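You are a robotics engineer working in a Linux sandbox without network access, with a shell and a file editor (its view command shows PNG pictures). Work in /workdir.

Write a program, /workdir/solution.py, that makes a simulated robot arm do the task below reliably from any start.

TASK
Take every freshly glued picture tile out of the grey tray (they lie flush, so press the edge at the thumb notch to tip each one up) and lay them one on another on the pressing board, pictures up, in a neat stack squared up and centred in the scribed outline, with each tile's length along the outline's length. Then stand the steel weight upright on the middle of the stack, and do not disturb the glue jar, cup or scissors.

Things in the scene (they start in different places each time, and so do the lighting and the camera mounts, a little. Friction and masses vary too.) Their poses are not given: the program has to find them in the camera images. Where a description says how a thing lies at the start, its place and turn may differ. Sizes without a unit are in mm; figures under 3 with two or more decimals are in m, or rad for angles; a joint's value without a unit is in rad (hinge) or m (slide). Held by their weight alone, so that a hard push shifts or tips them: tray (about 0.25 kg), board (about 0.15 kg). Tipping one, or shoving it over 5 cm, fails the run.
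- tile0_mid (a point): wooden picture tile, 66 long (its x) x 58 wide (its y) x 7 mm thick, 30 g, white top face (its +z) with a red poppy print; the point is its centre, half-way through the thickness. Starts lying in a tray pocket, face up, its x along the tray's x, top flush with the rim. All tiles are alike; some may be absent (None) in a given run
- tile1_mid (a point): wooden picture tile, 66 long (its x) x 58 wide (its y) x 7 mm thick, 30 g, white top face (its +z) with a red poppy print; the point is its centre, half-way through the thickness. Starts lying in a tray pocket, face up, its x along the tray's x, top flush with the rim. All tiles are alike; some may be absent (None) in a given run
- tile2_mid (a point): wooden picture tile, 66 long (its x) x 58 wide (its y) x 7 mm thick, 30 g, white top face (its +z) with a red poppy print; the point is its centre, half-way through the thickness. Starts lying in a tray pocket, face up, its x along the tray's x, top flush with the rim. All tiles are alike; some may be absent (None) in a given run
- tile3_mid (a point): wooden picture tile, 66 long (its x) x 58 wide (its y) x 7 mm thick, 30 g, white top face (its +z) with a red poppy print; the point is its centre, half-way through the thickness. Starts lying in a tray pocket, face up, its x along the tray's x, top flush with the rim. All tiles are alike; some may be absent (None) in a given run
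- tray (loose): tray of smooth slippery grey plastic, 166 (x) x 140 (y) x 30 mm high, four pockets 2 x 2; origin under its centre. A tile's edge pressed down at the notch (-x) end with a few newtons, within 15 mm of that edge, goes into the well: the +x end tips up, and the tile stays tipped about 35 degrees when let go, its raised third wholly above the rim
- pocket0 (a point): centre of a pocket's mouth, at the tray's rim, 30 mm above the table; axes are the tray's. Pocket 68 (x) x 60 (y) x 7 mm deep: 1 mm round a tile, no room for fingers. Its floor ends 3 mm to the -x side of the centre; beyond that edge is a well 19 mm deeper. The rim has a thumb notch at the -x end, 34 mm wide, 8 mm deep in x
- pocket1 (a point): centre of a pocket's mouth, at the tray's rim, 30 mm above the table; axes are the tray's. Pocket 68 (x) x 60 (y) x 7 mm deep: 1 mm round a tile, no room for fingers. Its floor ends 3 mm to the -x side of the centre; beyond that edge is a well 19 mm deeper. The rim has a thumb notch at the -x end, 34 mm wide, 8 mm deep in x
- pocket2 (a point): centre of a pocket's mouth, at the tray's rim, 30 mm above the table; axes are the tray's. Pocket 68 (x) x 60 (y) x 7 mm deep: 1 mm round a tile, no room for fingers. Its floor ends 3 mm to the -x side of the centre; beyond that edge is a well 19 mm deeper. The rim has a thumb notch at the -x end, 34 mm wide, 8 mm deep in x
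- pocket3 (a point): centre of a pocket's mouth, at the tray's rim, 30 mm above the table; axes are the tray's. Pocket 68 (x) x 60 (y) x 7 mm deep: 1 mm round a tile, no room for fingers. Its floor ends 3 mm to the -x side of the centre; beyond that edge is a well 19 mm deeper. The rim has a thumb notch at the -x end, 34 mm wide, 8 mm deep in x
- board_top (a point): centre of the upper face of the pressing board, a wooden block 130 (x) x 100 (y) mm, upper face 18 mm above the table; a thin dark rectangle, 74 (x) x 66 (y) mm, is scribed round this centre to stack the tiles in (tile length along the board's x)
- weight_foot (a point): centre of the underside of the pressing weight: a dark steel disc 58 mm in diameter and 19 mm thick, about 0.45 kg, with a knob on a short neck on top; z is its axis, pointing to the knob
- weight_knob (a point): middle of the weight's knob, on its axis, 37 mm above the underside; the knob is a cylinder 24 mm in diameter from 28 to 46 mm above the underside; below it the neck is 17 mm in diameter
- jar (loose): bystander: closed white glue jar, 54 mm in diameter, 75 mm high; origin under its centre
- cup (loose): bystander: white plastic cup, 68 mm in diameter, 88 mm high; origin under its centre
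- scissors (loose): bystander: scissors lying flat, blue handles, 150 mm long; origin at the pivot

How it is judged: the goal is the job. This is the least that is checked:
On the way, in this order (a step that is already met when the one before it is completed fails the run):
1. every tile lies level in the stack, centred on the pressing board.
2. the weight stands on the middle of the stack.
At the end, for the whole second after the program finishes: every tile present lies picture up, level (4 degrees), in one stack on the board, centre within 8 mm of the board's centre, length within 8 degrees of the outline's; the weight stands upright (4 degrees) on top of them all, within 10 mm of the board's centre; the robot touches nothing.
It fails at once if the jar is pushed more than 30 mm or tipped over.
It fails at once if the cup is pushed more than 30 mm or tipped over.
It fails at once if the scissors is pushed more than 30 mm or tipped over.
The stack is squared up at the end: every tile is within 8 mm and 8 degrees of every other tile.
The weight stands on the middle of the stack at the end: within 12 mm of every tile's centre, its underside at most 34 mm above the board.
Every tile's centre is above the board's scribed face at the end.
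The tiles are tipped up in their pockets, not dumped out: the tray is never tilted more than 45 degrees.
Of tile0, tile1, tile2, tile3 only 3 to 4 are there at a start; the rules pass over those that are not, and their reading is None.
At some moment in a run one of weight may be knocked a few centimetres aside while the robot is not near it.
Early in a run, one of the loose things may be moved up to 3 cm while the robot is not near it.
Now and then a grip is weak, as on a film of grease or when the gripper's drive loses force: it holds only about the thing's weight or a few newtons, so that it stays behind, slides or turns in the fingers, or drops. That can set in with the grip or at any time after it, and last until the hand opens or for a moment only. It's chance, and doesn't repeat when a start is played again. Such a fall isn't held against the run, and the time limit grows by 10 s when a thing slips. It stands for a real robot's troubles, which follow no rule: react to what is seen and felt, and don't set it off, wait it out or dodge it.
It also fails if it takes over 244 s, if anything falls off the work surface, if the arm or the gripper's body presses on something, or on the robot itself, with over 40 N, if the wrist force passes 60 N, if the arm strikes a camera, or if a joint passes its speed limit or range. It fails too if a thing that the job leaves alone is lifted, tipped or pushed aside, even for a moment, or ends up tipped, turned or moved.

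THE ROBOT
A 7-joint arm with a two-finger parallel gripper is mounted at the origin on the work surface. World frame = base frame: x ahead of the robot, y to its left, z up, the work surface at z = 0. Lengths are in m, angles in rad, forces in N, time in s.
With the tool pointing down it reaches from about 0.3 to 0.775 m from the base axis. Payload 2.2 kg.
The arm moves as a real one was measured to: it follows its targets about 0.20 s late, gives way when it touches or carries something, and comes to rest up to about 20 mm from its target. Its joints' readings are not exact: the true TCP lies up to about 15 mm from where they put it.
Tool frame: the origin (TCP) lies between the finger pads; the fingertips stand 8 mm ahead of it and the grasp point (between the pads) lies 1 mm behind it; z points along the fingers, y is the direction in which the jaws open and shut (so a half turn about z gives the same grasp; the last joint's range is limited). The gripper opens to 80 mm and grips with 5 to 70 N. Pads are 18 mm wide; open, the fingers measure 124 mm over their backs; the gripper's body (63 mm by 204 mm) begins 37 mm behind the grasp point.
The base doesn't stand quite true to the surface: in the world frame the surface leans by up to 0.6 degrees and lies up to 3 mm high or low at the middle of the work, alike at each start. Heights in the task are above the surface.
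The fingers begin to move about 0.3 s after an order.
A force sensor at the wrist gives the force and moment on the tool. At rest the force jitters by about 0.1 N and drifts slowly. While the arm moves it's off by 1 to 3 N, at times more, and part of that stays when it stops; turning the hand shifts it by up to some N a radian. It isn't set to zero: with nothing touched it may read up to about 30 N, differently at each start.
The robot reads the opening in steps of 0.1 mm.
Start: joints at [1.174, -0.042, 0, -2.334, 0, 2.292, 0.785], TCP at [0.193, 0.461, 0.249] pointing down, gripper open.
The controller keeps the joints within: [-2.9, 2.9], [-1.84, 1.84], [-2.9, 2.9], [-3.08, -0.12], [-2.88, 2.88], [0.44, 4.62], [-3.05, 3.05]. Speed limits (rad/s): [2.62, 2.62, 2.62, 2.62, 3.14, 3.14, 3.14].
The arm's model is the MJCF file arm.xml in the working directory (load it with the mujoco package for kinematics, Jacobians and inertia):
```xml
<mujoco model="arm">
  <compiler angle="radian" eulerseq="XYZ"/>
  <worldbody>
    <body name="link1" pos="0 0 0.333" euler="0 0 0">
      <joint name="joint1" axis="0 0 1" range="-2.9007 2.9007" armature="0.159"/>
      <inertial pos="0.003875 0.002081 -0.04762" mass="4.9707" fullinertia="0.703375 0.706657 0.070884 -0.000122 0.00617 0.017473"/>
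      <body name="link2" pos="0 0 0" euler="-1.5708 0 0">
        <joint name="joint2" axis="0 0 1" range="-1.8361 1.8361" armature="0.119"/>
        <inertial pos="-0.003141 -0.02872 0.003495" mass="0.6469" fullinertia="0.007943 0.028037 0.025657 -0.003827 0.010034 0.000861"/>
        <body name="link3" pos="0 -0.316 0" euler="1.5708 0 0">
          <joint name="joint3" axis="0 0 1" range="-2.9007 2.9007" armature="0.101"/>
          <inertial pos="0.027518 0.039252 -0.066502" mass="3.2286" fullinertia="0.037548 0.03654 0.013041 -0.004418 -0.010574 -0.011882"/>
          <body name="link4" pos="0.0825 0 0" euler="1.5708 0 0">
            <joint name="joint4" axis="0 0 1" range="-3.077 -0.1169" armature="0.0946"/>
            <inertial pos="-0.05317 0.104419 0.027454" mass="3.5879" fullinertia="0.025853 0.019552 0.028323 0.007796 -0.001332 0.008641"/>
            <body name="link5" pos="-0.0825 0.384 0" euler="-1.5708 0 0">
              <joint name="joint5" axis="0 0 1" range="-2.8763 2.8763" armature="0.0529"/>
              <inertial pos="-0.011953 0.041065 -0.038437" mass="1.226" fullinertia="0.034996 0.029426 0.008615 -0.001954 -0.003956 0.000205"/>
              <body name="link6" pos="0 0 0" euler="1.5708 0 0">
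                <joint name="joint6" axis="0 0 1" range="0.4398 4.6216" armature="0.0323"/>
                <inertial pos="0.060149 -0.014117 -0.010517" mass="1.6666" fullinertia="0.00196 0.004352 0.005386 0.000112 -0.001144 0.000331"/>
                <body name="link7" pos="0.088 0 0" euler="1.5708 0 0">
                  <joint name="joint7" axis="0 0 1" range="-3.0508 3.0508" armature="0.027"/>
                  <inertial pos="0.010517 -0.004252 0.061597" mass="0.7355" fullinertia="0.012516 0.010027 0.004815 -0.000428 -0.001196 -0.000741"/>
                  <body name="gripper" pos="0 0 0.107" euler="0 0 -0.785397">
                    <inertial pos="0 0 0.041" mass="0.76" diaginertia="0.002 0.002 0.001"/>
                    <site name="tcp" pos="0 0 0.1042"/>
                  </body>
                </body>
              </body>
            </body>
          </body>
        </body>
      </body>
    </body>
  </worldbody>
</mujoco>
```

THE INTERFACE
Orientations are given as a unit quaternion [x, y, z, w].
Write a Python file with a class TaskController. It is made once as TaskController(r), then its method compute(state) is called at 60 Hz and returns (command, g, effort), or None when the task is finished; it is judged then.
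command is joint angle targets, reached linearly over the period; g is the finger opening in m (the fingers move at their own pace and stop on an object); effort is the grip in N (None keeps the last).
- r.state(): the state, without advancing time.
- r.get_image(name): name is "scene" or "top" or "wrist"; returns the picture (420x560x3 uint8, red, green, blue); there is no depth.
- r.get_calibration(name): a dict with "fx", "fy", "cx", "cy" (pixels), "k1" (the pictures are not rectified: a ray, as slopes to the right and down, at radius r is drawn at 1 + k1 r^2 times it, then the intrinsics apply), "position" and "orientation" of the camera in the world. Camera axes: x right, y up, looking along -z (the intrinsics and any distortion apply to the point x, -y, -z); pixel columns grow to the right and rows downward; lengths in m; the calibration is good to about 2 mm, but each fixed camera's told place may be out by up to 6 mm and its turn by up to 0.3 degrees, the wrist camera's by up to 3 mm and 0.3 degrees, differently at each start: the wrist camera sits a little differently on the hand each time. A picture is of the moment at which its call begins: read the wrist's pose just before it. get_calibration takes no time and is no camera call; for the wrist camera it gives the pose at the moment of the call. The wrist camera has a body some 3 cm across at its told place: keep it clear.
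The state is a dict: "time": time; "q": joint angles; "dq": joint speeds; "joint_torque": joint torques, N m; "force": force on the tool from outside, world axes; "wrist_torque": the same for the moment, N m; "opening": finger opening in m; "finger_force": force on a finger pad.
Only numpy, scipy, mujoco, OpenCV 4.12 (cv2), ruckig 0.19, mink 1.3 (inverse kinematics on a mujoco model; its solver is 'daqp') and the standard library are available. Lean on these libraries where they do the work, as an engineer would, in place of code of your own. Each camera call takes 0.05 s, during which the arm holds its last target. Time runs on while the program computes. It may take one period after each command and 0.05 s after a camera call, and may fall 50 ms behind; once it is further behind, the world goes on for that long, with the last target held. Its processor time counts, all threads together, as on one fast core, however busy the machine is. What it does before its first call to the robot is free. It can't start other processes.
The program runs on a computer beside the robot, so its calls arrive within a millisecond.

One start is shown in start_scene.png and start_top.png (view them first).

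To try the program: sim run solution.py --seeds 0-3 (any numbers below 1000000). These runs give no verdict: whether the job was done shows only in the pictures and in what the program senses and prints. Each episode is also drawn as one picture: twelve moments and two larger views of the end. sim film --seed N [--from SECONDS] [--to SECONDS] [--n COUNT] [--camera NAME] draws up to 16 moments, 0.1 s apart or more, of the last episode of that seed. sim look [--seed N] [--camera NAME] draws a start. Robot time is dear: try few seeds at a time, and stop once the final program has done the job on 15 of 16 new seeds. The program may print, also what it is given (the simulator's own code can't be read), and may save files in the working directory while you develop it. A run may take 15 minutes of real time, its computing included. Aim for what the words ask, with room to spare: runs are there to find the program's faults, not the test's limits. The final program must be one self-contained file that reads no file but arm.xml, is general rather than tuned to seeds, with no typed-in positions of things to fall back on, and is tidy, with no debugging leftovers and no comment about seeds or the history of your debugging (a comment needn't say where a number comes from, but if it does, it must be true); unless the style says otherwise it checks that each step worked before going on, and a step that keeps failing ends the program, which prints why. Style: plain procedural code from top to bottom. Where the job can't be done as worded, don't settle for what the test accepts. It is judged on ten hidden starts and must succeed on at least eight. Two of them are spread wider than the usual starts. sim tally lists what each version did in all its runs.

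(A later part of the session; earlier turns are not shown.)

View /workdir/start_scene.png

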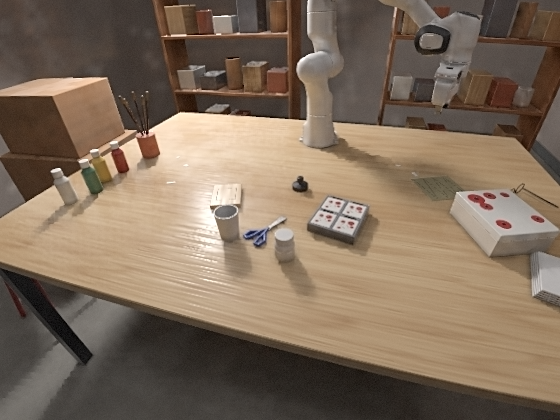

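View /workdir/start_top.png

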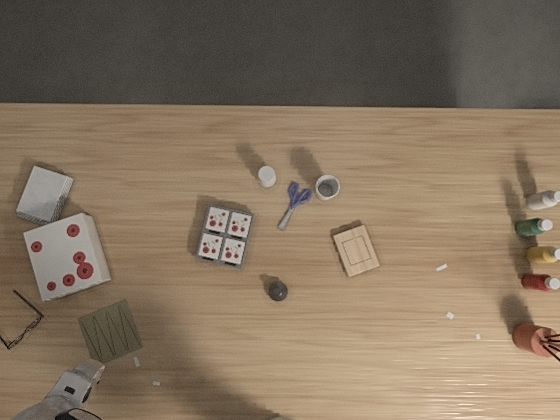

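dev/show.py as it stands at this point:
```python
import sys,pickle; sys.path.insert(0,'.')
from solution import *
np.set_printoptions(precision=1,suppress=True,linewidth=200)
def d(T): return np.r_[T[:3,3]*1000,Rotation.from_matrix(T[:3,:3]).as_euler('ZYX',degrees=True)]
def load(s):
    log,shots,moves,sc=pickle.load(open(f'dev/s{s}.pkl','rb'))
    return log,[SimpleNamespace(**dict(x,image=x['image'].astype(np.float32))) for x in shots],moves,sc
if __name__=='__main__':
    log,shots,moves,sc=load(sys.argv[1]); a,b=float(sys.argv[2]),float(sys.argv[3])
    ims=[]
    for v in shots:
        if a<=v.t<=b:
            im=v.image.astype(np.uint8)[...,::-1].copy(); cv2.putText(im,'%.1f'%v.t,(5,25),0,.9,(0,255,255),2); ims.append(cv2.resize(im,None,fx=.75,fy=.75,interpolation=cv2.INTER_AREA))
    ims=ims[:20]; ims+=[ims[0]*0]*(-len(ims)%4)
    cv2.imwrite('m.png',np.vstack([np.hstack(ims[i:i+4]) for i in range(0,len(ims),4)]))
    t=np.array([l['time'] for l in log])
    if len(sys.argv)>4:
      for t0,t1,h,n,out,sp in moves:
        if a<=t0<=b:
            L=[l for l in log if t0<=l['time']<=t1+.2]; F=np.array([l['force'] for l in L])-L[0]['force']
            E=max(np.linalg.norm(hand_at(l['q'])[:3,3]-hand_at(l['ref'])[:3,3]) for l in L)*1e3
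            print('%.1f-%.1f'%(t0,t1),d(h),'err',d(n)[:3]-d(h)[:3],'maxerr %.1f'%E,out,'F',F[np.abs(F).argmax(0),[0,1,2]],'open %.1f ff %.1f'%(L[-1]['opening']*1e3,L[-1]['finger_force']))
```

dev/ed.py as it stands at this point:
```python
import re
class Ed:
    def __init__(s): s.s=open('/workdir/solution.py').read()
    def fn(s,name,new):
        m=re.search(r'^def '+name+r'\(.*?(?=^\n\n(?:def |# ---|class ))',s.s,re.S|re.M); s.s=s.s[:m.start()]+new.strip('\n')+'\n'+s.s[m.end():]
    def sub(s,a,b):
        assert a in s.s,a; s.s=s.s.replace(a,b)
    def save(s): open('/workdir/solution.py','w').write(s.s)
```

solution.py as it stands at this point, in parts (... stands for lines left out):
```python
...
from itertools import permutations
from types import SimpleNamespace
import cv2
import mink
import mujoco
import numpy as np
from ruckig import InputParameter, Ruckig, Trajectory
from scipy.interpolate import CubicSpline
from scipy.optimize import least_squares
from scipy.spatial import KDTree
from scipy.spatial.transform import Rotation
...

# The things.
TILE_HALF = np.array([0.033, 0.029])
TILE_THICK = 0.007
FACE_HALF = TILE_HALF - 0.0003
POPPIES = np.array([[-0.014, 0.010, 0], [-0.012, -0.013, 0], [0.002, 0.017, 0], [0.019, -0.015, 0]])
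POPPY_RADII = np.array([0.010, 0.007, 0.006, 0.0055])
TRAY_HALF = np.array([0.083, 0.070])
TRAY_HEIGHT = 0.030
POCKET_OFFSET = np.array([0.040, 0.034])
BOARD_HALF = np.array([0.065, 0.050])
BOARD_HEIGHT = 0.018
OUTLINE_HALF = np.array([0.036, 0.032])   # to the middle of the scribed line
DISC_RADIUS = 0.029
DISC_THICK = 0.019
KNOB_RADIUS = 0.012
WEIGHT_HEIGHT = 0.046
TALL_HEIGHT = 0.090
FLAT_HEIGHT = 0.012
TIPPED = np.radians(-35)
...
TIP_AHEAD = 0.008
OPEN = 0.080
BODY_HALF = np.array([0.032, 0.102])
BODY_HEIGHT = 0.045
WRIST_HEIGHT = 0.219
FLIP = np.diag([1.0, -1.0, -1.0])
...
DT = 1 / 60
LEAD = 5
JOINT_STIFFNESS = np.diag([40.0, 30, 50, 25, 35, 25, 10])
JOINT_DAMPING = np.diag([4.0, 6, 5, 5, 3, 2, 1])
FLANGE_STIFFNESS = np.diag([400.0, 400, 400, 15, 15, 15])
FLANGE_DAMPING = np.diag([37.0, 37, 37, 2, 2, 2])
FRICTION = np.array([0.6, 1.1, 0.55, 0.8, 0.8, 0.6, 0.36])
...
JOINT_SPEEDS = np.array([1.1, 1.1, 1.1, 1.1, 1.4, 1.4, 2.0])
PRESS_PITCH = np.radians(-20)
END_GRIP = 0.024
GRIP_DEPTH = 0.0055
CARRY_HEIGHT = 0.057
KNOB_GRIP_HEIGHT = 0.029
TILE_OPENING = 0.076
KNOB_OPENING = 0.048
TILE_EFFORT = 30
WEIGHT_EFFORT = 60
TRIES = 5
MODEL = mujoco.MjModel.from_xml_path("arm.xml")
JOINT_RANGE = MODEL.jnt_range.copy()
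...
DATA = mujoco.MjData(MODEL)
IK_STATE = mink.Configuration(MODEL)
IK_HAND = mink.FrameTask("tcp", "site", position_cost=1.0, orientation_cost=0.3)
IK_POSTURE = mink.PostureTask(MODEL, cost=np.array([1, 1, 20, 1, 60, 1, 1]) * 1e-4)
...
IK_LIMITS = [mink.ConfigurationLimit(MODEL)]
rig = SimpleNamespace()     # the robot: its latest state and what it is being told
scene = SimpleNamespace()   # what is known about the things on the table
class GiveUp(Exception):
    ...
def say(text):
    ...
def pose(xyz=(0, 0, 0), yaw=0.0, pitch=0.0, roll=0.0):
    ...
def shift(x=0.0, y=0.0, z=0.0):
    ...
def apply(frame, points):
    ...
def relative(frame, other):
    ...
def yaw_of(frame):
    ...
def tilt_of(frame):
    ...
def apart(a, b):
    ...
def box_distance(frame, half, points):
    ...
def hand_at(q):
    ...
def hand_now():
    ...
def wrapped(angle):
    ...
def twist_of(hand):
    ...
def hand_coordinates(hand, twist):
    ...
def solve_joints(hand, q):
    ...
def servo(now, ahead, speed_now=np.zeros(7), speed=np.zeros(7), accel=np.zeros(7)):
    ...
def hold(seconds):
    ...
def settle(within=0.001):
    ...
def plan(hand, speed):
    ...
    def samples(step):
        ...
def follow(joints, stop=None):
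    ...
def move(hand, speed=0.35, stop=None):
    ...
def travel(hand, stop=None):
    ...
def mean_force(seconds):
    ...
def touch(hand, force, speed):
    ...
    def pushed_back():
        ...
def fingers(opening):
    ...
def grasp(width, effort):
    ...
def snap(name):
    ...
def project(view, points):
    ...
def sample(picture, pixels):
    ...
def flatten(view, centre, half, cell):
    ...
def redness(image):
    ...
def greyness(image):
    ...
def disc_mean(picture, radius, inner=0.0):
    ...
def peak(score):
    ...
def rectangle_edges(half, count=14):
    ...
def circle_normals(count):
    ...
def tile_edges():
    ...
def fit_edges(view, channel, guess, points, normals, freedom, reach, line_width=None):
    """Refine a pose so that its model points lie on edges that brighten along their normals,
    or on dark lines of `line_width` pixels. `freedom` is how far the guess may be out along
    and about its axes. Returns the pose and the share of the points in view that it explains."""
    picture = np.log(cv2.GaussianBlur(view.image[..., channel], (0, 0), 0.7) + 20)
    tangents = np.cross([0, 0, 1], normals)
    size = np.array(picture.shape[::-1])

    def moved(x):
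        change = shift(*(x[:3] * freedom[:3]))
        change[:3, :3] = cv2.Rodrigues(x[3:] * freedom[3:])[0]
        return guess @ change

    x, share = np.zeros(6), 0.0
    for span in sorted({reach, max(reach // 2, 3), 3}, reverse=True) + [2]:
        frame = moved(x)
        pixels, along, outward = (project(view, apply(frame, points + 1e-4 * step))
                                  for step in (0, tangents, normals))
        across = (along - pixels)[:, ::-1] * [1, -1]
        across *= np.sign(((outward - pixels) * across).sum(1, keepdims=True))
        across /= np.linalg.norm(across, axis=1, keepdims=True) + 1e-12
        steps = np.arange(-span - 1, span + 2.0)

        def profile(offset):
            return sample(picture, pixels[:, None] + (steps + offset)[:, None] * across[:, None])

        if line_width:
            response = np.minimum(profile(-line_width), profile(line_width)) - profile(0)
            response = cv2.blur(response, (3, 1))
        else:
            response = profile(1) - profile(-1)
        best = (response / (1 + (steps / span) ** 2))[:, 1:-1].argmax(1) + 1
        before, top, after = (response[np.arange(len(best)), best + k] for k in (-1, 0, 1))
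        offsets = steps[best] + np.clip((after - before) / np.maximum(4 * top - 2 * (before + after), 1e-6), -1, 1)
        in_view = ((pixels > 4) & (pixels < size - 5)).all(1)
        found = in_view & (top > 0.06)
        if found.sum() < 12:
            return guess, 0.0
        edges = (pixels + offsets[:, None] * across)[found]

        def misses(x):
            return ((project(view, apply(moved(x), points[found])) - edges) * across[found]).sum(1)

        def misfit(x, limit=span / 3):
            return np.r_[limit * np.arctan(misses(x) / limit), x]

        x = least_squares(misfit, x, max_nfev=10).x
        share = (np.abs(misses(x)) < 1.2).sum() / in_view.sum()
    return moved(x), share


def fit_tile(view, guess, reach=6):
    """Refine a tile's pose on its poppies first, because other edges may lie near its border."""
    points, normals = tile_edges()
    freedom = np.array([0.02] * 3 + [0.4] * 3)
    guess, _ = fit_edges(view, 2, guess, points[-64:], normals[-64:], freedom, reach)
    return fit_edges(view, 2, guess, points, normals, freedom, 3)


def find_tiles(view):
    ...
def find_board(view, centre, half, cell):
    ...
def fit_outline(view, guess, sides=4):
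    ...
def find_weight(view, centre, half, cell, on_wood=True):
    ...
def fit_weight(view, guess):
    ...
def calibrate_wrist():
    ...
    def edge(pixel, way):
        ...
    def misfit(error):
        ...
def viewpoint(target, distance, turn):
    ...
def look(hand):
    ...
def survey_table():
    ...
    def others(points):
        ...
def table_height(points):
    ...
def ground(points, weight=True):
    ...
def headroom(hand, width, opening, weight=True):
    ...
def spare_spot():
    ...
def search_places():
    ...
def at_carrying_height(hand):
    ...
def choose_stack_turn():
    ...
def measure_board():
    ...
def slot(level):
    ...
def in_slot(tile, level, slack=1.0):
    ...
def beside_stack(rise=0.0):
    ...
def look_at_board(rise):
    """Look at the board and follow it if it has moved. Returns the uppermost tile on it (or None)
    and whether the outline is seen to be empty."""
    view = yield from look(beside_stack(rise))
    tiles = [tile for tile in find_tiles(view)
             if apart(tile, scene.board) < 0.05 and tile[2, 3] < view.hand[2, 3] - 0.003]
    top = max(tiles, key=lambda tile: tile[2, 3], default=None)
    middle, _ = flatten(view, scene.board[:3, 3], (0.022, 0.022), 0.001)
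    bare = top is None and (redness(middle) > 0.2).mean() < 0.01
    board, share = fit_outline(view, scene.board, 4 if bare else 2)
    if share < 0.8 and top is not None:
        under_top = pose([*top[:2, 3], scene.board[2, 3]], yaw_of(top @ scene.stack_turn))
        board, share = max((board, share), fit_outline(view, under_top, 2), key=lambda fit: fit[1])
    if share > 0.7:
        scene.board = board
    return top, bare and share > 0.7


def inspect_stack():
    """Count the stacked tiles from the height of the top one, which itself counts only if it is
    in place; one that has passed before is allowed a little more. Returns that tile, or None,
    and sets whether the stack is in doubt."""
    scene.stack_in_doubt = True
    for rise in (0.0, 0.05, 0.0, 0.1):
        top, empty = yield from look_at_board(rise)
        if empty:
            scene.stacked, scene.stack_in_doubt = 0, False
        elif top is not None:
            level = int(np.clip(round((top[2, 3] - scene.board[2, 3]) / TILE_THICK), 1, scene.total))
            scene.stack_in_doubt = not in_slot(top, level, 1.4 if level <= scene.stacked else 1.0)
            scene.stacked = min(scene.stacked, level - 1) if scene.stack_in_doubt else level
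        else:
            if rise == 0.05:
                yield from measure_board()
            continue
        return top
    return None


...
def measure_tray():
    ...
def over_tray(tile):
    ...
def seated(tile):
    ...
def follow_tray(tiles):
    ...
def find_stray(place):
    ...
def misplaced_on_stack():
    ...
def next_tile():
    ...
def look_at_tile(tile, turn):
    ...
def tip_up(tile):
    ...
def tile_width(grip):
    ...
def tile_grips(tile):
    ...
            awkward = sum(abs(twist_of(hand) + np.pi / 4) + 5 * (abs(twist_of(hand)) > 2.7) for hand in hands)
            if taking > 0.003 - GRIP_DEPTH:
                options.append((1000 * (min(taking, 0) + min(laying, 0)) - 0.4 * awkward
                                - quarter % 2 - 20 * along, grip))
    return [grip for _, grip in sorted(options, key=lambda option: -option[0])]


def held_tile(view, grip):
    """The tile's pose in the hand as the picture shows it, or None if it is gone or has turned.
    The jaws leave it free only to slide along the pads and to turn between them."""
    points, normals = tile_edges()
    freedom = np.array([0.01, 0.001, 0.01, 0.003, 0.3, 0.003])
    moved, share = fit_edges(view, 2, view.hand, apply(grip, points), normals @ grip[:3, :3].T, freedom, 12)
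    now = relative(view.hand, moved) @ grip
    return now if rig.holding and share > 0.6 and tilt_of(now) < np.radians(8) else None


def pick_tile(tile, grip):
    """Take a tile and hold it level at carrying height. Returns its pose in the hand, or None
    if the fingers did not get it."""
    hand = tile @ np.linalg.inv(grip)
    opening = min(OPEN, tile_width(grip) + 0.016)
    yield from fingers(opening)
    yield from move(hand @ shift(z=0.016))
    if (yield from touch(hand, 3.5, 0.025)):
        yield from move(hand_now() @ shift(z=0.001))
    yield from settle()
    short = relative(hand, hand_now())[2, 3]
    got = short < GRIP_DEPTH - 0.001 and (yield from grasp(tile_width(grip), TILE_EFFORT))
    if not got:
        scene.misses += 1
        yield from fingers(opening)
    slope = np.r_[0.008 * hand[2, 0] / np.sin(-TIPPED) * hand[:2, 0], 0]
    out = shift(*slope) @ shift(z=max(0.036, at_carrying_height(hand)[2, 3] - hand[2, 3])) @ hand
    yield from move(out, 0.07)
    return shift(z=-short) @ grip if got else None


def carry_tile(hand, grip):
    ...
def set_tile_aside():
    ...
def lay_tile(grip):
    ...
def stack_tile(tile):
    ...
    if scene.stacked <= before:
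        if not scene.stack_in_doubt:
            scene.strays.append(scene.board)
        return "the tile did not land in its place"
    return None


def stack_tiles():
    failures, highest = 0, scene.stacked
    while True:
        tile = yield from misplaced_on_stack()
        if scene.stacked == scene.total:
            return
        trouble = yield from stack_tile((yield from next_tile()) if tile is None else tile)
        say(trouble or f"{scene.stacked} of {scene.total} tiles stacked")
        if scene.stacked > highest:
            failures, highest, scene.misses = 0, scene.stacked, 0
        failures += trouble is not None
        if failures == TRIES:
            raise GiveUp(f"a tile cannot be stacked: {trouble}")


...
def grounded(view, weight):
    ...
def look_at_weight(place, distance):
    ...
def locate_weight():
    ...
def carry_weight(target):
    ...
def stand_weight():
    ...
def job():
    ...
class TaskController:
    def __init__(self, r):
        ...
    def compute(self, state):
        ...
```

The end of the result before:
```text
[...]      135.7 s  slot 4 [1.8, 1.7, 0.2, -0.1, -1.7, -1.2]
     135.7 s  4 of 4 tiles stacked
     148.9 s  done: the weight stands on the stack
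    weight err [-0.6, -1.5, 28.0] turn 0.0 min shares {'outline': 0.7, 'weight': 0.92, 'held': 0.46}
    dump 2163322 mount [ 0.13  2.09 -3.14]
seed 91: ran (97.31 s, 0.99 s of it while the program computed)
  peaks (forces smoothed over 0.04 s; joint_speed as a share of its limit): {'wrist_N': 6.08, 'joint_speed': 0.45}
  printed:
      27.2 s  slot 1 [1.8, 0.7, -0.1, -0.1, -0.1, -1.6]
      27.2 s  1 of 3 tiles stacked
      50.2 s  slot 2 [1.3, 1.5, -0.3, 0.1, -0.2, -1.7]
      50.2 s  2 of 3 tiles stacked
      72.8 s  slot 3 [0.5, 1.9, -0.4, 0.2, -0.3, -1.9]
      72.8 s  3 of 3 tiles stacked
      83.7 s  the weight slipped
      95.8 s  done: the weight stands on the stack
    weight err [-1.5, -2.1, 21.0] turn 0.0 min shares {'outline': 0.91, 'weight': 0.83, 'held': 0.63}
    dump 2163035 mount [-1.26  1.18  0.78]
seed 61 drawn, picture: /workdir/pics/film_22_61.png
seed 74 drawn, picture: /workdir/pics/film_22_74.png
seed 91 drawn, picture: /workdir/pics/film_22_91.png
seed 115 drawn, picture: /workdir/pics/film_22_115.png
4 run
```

```bash
cd /workdir; python dev/show.py 61 0 44 m | tail -22; python - <<'E'
import sys; sys.path.insert(0,'dev')
from show import *
log,shots,moves,sc=load(61)
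for n in sc['notes']:
    if n[1]=='outline' or 33<n[0]<44: print(n)
log,shots,moves,sc=load(115)
for a,b in((15,26),(85,96)):
    print([(round(l['time'],1),round(l['opening']*1e3,1),round(l['finger_force'],1)) for i,l in enumerate(log) if a<l['time']<b and abs(l['finger_force']-log[i-3]['finger_force'])>3 and i%3==0])
    print([(n[0],n[3],float(n[4])) for n in sc['notes'] if a<n[0]<b and n[1]=='held'])
ims=[v.image.astype(np.uint8)[...,::-1] for v in shots if 17<v.t<26 or 86<v.t<96]
cv2.imwrite('m2.png',np.hstack(ims))
E
```

View /workdir/m.png

View /workdir/m2.png

```text
16.8-17.8 [ 674.8 -207.7   78.3    9.7  -35.8   -2.8] err [0.1 0.3 0.5] maxerr 2.1 False F [-0.6 -0.6 -1.5] open 57.5 ff 30.0
17.8-19.2 [ 674.9 -207.4   62.2    9.7    0.     0. ] err [0.1 1.  0.8] maxerr 3.5 False F [ 1.9  1.  -1. ] open 57.5 ff 30.0
19.2-20.1 [ 675.  -206.4  112.2    9.7    0.     0. ] err [-0.4 -0.6  0.8] maxerr 2.7 False F [0.7 0.6 1.3] open 57.5 ff 30.0
20.1-21.6 [ 440.  -240.   112.4  -28.6   14.3    0. ] err [-1.2  0.6  1.4] maxerr 2.7 False F [-2.4 -2.  -1.3] open 57.5 ff 30.0
21.6-22.5 [ 440.  -240.    75.4  -28.6   14.3    0. ] err [ 0.2 -0.  -0.6] maxerr 2.0 False F [-0.7 -0.8  1. ] open 57.5 ff 30.0
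22.5-25.1 [ 448.8 -244.8   11.4  -28.6   14.3    0. ] err [ 0.1  0.  -0. ] maxerr 0.6 touch False F [0.7 0.6 0.8] open 57.5 ff 30.0
25.7-26.7 [ 448.9 -244.8   82.4  -28.6    0.     0. ] err [-1.1  0.5  0.8] maxerr 1.9 False F [-1.3  0.8 -2.1] open 80.0 ff 0.0
26.7-27.9 [ 436.5 -243.1  194.6    0.     0.     0. ] err [-1.3  0.2  0.8] maxerr 1.9 False F [1.3 1.3 1.5] open 80.0 ff 0.0
27.9-29.8 [ 441.8 -200.4   71.5 -117.9   -1.5    0.8] err [ 0.2  0.3 -0.3] maxerr 2.0 False F [-3.4 -1.6  1.7] open 80.0 ff 0.0
29.8-30.8 [ 431.  -232.1   21.2 -117.6   -1.     1. ] err [-0.1 -0.3 -0.6] maxerr 1.3 False F [-0.9  1.4 -1.1] open 80.0 ff 0.0
30.8-31.9 [ 431.1 -232.5    5.2 -117.6   -1.     1. ] err [ 0.3  0.4 -0.1] maxerr 0.7 touch False F [ 0.5 -0.5 -0.6] open 80.0 ff 0.0
32.6-33.8 [ 431.  -232.7   62.4 -117.6   -1.     1. ] err [-0.2  0.2  0.4] maxerr 1.6 False F [-0.6 -0.6  0.9] open 65.4 ff 30.0
33.8-34.5 [ 430.8 -232.4   62.4 -117.6    0.     0. ] err [-0.2 -0.1  0.2] maxerr 0.7 False F [-0.4  0.5  0.3] open 65.4 ff 30.0
34.5-36.7 [632.1 176.7  60.8  20.9  -0.   -0. ] err [ 0.8  0.7 -0.6] maxerr 1.6 False F [ 4.9 -2.4  1.6] open 65.4 ff 30.0
36.7-36.7 [632.1 176.7  60.8  20.9  -0.   -0. ] err [ 0.8  0.7 -0.6] maxerr 1.2 False F [-0.4 -0.4 -0.3] open 65.4 ff 30.0
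36.7-38.3 [678.5 161.5  49.4 -68.8   0.    0. ] err [ 0.4  0.2 -0.3] maxerr 1.2 False F [-2.9 -1.9 -1. ] open 65.4 ff 30.0
38.3-39.1 [678.5 161.5  21.5 -68.8  -0.8   0.1] err [0.9 0.2 2.9] maxerr 3.3 False F [-2.8 -1.1  5.5] open 65.5 ff 30.0
39.1-40.2 [678.3 162.2  10.5 -68.8   0.3  -0. ] err [ 1.  -0.5 13.7] maxerr 3.0 touch True F [2.1 0.9 6.4] open 65.5 ff 30.0
40.2-40.6 [679.3 161.6  25.3 -68.8  -0.9   0.2] err [ 0. -0. -1.] maxerr 1.0 False F [ 2.7  1.  -6.1] open 65.5 ff 30.0
41.1-41.9 [678.5 161.5  49.4 -68.8   0.    0. ] err [ 0.5 -0.1 -1.4] maxerr 4.5 False F [-0.6  0.6 -0.8] open 80.0 ff 0.0
41.9-43.4 [632.3 175.3  49.3  21.3  -0.   -0. ] err [-0.3 -0.1  0.3] maxerr 1.5 False F [ 2.8  1.8 -0.7] open 80.0 ff 0.0
43.4-45.3 [424.6 -81.2 194.5   0.    0.    0. ] err [-1.4 -0.2  0.4] maxerr 2.9 False F [-1.6 -2.2  1.4] open 80.0 ff 0.0
(3.15, 'outline', [677.5, 164.1, 21.8, 20.9, -0.0, -0.0], [1.5, 0.5, 3.8, -1.1, -0.0, -0.0], np.float64(1.0))
(34.525, 'held', [431.0, -231.6, 61.2, -117.5, 0.7, -0.0], [-1.2, -0.1, -1.3, 0.0, 0.7, -0.0], np.float64(0.99))
(36.7083, 'held', [632.4, 177.3, 59.7, 21.1, 0.2, -0.0], [-0.4, 0.1, -0.4, 0.0, 0.2, -0.0], np.float64(0.9))
(36.7083, 'tile', [631.5, 176.9, 64.1, 111.2, 0.4, 0.2], [-0.0, 1.3, -1.2, 0.3, 0.4, 0.2], np.float64(0.98))
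(36.7083, 'tile', [631.4, 176.7, 63.9, 111.5, 0.7, 0.8], [-0.1, 0.2, -0.2, 0.4, 0.4, 0.6], np.float64(0.85))
(36.7083, 'outline', [677.8, 162.9, 10.3, 21.3, -0.0, -0.0], [-0.1, -1.2, -11.4, 0.4, -0.0, -0.0], np.float64(0.75))
(38.3083, 'held', [678.9, 161.4, 49.3, -69.4, 0.3, -0.0], [0.2, -0.1, 0.2, -0.0, 0.3, -0.0], np.float64(0.95))
(39.1417, 'held', [679.6, 161.2, 25.2, -68.6, -2.3, 0.3], [0.5, 0.0, 0.8, 0.0, -1.4, 0.1], np.float64(0.92))
(43.375, 'tile', [680.7, 164.1, 29.3, 21.5, -0.7, -1.7], [-0.1, -0.0, -0.0, -0.3, 0.6, 0.9], np.float64(0.97))
(43.375, 'tile', [680.9, 164.4, 29.8, 21.4, -0.7, -1.9], [0.3, 0.2, 0.5, -0.0, 0.0, -0.2], np.float64(0.98))
(43.375, 'outline', [678.8, 163.8, 10.3, 21.6, -0.0, -0.0], [1.2, 0.4, 0.0, 0.3, 0.0, -0.0], np.float64(1.0))
[(16.0, 57.5, 30.0), (17.9, 57.5, 22.5), (18.0, 57.9, 4.3), (18.0, 57.1, 30.0), (24.5, 59.3, 0.0)]
[(18.3833, [-0.5, -0.3, -4.9, 0.0, 1.3, 0.0], 0.46)]
[(94.4, 59.6, 0.0)]
[(88.45, [0.9, -0.1, 1.0, 0.1, -0.7, 0.1], 0.59)]
```

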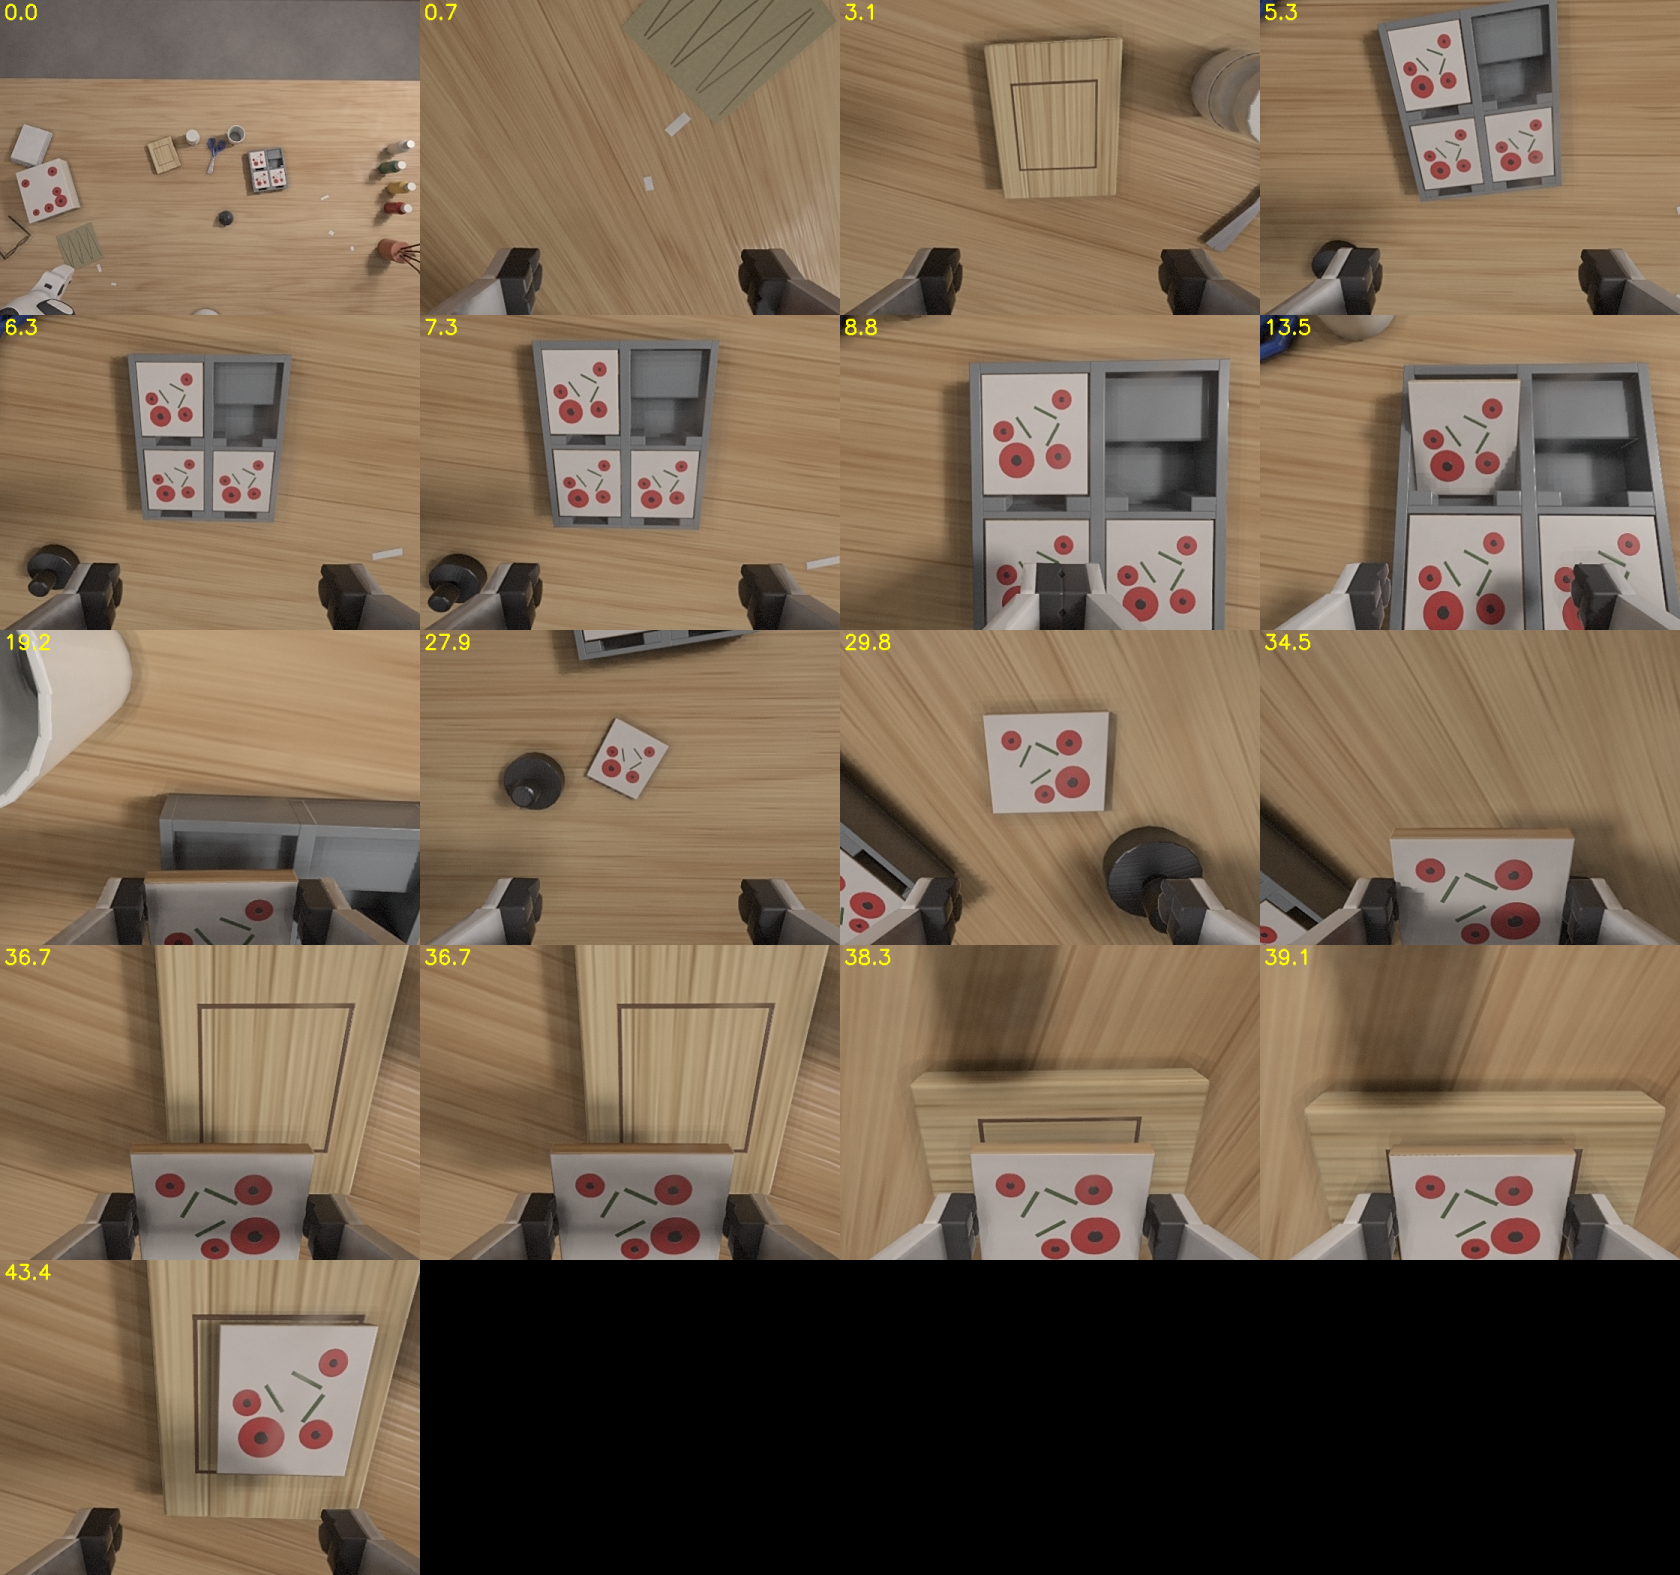

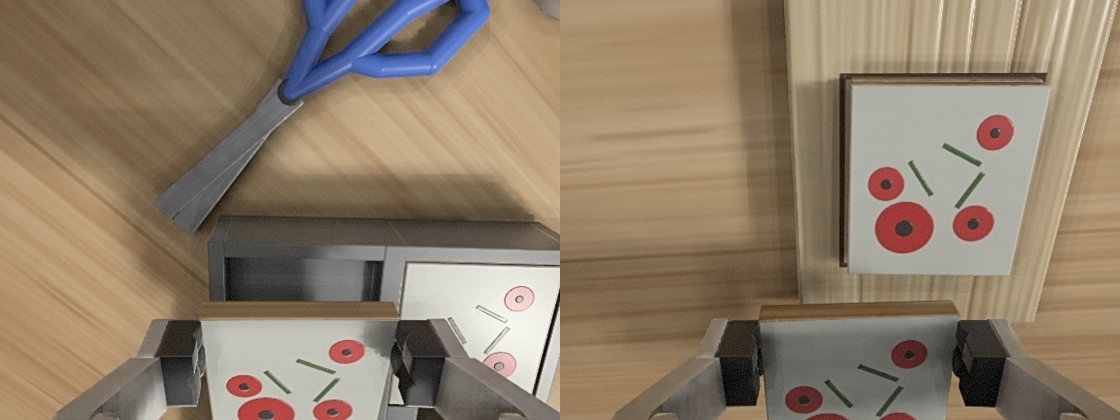

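```bash
cd /workdir; python - <<'E'
import sys,re; sys.path.insert(0,'dev')
from ed import Ed
e=Ed()
e.sub('''    board, share = fit_outline(view, scene.board, 4 if bare else 2)
    if share < 0.8''','''    board, share = fit_outline(view, scene.board) if bare else (None, 0.0)
    if share < 0.85 or abs(board[2, 3] - scene.board[2, 3]) > 0.005:
        board, share = fit_outline(view, scene.board, 2)
    if share < 0.8''')
e.sub("level = int(np.clip(round((top[2, 3] - scene.board[2, 3]) / TILE_THICK), 1, scene.total))","level = max(round((top[2, 3] - scene.board[2, 3]) / TILE_THICK), 1)")
e.sub("share = (np.abs(misses(x)) < 1.2).sum() / in_view.sum()","share = (np.abs(misses(x)) < tolerance).sum() / in_view.sum()")
e.sub('''    size = np.array(picture.shape[::-1])
''','''    size = np.array(picture.shape[::-1])
    tolerance = max(1.2, 0.0005 * view.optics[0, 0] / np.linalg.norm(guess[:3, 3] - view.frame[:3, 3]))
''')
e.fn('held_tile','''
def held_tile(view, grip):
    """The tile's pose in the hand as the picture shows it, or None if it is gone or has turned.
    The jaws leave it free only to slide along the pads and to turn between them."""
    if not rig.holding:
        return None
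    points, normals = tile_edges()
    points, normals = apply(grip, points), normals @ grip[:3, :3].T
    freedom = np.array([0.01, 0.001, 0.01, 0.003, 0.3, 0.003])
    moved, share = fit_edges(view, 2, view.hand, points, normals, freedom, 14)
    _, poppy_share = fit_edges(view, 2, moved, points[POPPY_POINTS], normals[POPPY_POINTS], freedom / 1000, 3)
    now = relative(view.hand, moved) @ grip
    return now if (share > 0.75 or poppy_share > 0.7) and tilt_of(now) < np.radians(8) else None
''')
e.sub("points[-64:], normals[-64:]","points[POPPY_POINTS], normals[POPPY_POINTS]")
e.sub("TRAY_HALF =","POPPY_POINTS = slice(-64, None)   # their part of tile_edges()\nTRAY_HALF =")
e.fn('next_tile','''
def tiles_in_tray():
    """The tiles in and on the tray. A second view is tried if the first shows none."""
    for pitch in (-0.1, 0.15):
        view = yield from look(viewpoint(scene.tray, 0.25, pose(yaw=yaw_of(scene.tray), pitch=pitch)))
        tiles = [tile for tile in find_tiles(view) if over_tray(tile)]
        if tiles:
            follow_tray(tiles)
            return tiles
    return []


def next_tile():
    """The tile to take next: strays first, then those in the tray, then any that a search finds."""
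    while scene.strays:
        tile = yield from find_stray(scene.strays.pop())
        if tile is not None:
            return tile
    tiles = yield from tiles_in_tray()
    if tiles:
        return min(tiles, key=lambda tile: (seated(tile), apart(tile, scene.board)))
    for place in search_places():
        tile = yield from find_stray(place)
        if tile is not None:
            return tile
    raise GiveUp("a tile is missing: it is nowhere to be seen with its picture up")
''')
e.sub('''        if scene.stacked == scene.total:
            return
''','''        if tile is None and scene.stacked >= scene.total:
            scene.total = scene.stacked + len((yield from tiles_in_tray()))
            if scene.stacked == scene.total:
                return
''')
e.sub('''def stack_tiles():
''','''def stack_tiles():
    """Stack tiles until all that were counted lie in the stack and the tray is seen to be empty."""
''')
e.sub('''    yield from move(hand @ shift(z=0.016))
    if (yield from touch(hand, 3.5, 0.025)):''','''    # The weight may have been knocked here unseen, so the guarded approach starts above it.
    approach = max(0.016, table_height(hand[:3, 3]) + WEIGHT_HEIGHT + 0.003 - hand[2, 3])
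    yield from move(hand @ shift(z=approach))
    if (yield from touch(hand, 3.5, 0.025)):''')
e.save()
E
cat > dev/ev2.py <<'E'
import sys; sys.path.insert(0,'dev')
from show import *
import solution as S
fe=S.fit_edges; out=[]
def f(*a,**k):
    r=fe(*a,**k); out.append(round(r[1],2)); return r
S.fit_edges=f; rig.holding=1
for s in (21,30,17,5,8,22,25,26,27,74,115,91):
    log,shots,moves,sc=load(s); row=[]
    for v in shots:
        if v.name=='wrist' and .056<v.opening<.059:
            out.clear(); g=held_tile(v,shift(-END_GRIP,0,GRIP_DEPTH)); row.append('%.0f:%.2f/%.2f%s'%(v.t,*out,'' if g is not None else 'X'))
    print(s,' '.join(row))
# sensitivity: pretend the tile is expected 25 degrees away from where it is
log,shots,moves,sc=load(74)
for v in shots:
    if v.name=='wrist' and .056<v.opening<.059:
        for p in (.15,.3,.6):
            out.clear(); g=held_tile(v,pose(pitch=p)@shift(-END_GRIP,0,GRIP_DEPTH)); print(p,out,None if g is None else d(g)[[0,2,4]],end=' | ')
        print()
E
python dev/ev2.py
```

```text
21 20:0.76/0.74 22:0.71/0.79 41:0.87/0.95 43:0.85/0.90 62:0.81/0.81 63:0.78/0.78 82:0.74/0.76 84:0.77/0.76
30 19:0.81/0.76 22:0.83/0.76 45:0.95/0.95 47:0.98/1.00 69:0.87/0.81 73:0.79/0.76 175:0.98/0.95 178:0.94/0.95
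17 22:0.94/1.00 24:0.87/0.92 43:0.94/0.91 45:0.88/1.00 64:0.92/1.00 67:0.88/1.00 86:0.90/0.91 88:0.88/0.96
5 19:0.81/0.79 21:0.73/0.58X 21:0.73/0.58X 22:0.76/0.62 41:0.87/0.78 43:0.80/0.70 43:0.76/0.74 44:0.82/0.74 62:0.80/0.61 77:0.31/0.00X 130:0.85/0.79 132:0.83/0.71 132:0.81/0.68 133:0.85/0.74 143:0.31/0.00X 144:0.34/0.00X 144:0.35/0.00X 145:0.34/0.00X 160:0.33/0.00X 161:0.33/0.00X 161:0.34/0.00X 162:0.33/0.00X 173:0.31/0.00X 174:0.34/0.00X 174:0.36/0.00X 175:0.38/0.00X 176:0.36/0.00X
8 20:0.91/0.95 21:0.89/0.90 21:0.87/0.86 23:0.89/0.86 41:0.87/0.90 42:0.83/0.95 42:0.79/0.86 43:0.85/0.95 61:0.92/1.00 74:0.28/0.00X 75:0.30/0.00X 75:0.43/0.37X 76:0.45/0.29X
22 19:0.92/0.91 55:0.28/0.00X 56:0.24/0.00X 56:0.32/0.00X 59:0.31/0.00X 80:0.88/0.87 81:0.88/0.87 81:0.88/0.87 84:0.90/0.96 85:0.96/0.96 103:0.84/0.78 105:0.84/0.78 105:0.86/0.78 108:0.94/1.00 109:0.86/0.83 127:0.92/0.91 129:0.92/1.00 129:0.94/1.00 131:0.90/1.00 132:0.86/1.00
25 20:0.88/0.91 21:0.87/0.70 22:0.95/1.00 22:0.95/1.00 23:1.00/0.96 53:0.76/0.78 55:0.86/0.78 55:0.86/0.78 94:0.88/0.86 96:0.86/0.74 96:0.90/0.74 97:0.88/0.87 116:0.94/1.00 118:0.92/0.96 118:0.92/0.96 119:0.92/0.96
26 18:0.83/0.76 20:0.70/0.63X 20:0.72/0.68X 29:0.25/0.00X 30:0.23/0.00X 30:0.22/0.00X 31:0.28/0.00X 62:0.63/0.65X 77:0.25/0.00X 88:0.34/0.56X 89:0.24/0.00X 89:0.20/0.00X 90:0.20/0.00X 107:0.87/0.81 108:0.79/0.85 108:0.85/0.81 110:0.79/0.79 127:0.86/0.79 129:0.77/0.79 129:0.77/0.79 130:0.74/0.74
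27 19:0.85/0.80 21:0.75/0.80 21:0.72/0.80 22:0.70/0.80 23:0.72/0.80 24:0.75/0.80 25:0.75/0.80 54:0.89/1.00 56:0.96/1.00 56:0.96/1.00 57:0.94/0.96 97:0.79/0.84 99:0.83/0.84 99:0.83/0.84 100:0.79/0.76
74 21:0.90/0.90 22:0.85/0.72 22:0.86/0.72 23:0.83/0.72 24:0.85/0.81 41:0.96/0.89 43:0.96/0.96 43:0.98/0.96 44:0.93/0.89 45:0.89/0.96 63:0.98/1.00 64:0.95/0.96 64:0.95/0.96 65:0.98/0.96 66:0.93/0.96
115 18:0.91/0.85 33:0.30/0.00X 35:0.24/0.00X 35:0.31/0.00X 36:0.16/0.00X 37:0.28/0.00X 38:0.21/0.00X 58:0.92/0.88 62:0.76/0.82 62:0.75/0.76 64:0.72/0.79 64:0.83/0.88 84:0.77/0.80 88:0.63/0.80 103:0.34/0.00X 105:0.22/0.00X 105:0.24/0.00X 106:0.26/0.00X 106:0.28/0.00X 126:0.84/0.82 130:0.79/0.88 130:0.78/0.88 131:0.76/0.88 132:0.76/0.88
91 20:0.80/0.78 21:0.88/0.83 21:0.88/0.83 23:0.88/0.74 23:0.90/0.83 41:0.71/0.65X 44:0.73/0.70X 44:0.71/0.74 45:0.73/0.65X 46:0.78/0.74 64:0.76/0.61 67:0.82/0.83 67:0.86/0.83 68:0.84/0.83 69:0.86/0.87
0.15 [np.float64(0.88), np.float64(0.9)] [-23.3   4.4   0.4] | 0.3 [np.float64(0.86), np.float64(0.83)] [-23.4   4.4   0.5] | 0.6 [np.float64(0.42), np.float64(0.36)] None | 
0.15 [np.float64(0.85), np.float64(0.72)] [-23.4   4.7   2.4] | 0.3 [np.float64(0.86), np.float64(0.72)] [-23.4   4.7   2.4] | 0.6 [np.float64(0.8), np.float64(0.69)] [-23.3   4.7   2.2] | 
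0.15 [np.float64(0.86), np.float64(0.72)] [-23.4   4.6   2.4] | 0.3 [np.float64(0.85), np.float64(0.72)] [-23.3   4.6   2.3] | 0.6 [np.float64(0.81), np.float64(0.69)] [-23.1   4.7   2. ] | 
0.15 [np.float64(0.83), np.float64(0.72)] [-23.4   4.6   2.4] | 0.3 [np.float64(0.81), np.float64(0.69)] [-23.3   4.6   2.3] | 0.6 [np.float64(0.75), np.float64(0.66)] None | 
0.15 [np.float64(0.86), np.float64(0.81)] [-23.1   5.2   2.9] | 0.3 [np.float64(0.86), np.float64(0.81)] [-23.1   5.2   3. ] | 0.6 [np.float64(0.79), np.float64(0.78)] [-23.2   5.2   3.2] | 
0.15 [np.float64(0.96), np.float64(0.93)] [-24.6   5.    2.3] | 0.3 [np.float64(0.96), np.float64(0.93)] [-24.6   5.    2.2] | 0.6 [np.float64(0.36), np.float64(0.32)] None | 
0.15 [np.float64(0.96), np.float64(0.96)] [-24.8   4.9   3.7] | 0.3 [np.float64(0.89), np.float64(0.78)] [-24.4   4.7   2.3] | 0.6 [np.float64(0.82), np.float64(0.67)] [-24.2   4.7   1.8] | 
0.15 [np.float64(0.98), np.float64(0.96)] [-24.6   5.4   3.9] | 0.3 [np.float64(0.95), np.float64(0.96)] [-24.7   4.7   3. ] | 0.6 [np.float64(0.84), np.float64(0.74)] [-24.1   4.8   1.7] | 
0.15 [np.float64(0.93), np.float64(0.93)] [-24.3   5.6   3.8] | 0.3 [np.float64(0.89), np.float64(0.89)] [-24.4   5.6   3.9] | 0.6 [np.float64(0.82), np.float64(0.74)] [-24.1   4.9   1.9] | 
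0.15 [np.float64(0.89), np.float64(0.96)] [-24.4   5.6   3.7] | 0.3 [np.float64(0.89), np.float64(0.96)] [-24.4   5.6   3.7] | 0.6 [np.float64(0.49), np.float64(0.4)] None | 
0.15 [np.float64(0.98), np.float64(1.0)] [-24.9   4.9   2.3] | 0.3 [np.float64(0.98), np.float64(1.0)] [-24.9   4.8   2.4] | 0.6 [np.float64(0.43), np.float64(0.36)] None | 
0.15 [np.float64(0.91), np.float64(0.93)] [-24.7   4.5   1.7] | 0.3 [np.float64(0.89), np.float64(0.89)] [-24.6   4.6   1.6] | 0.6 [np.float64(0.8), np.float64(0.78)] [-24.5   4.6   1.4] | 
0.15 [np.float64(0.91), np.float64(0.89)] [-24.7   4.5   1.8] | 0.3 [np.float64(0.87), np.float64(0.85)] [-24.6   4.5   1.7] | 0.6 [np.float64(0.78), np.float64(0.78)] [-24.4   4.7   1.4] | 
0.15 [np.float64(0.98), np.float64(0.96)] [-24.9   4.8   2.7] | 0.3 [np.float64(0.85), np.float64(0.81)] [-24.6   4.4   1.4] | 0.6 [np.float64(0.36), np.float64(0.24)] None | 
0.15 [np.float64(0.91), np.float64(0.96)] [-24.8   5.2   3.2] | 0.3 [np.float64(0.84), np.float64(0.85)] [-24.7   4.5   1.5] | 0.6 [np.float64(0.55), np.float64(0.36)] None |
```

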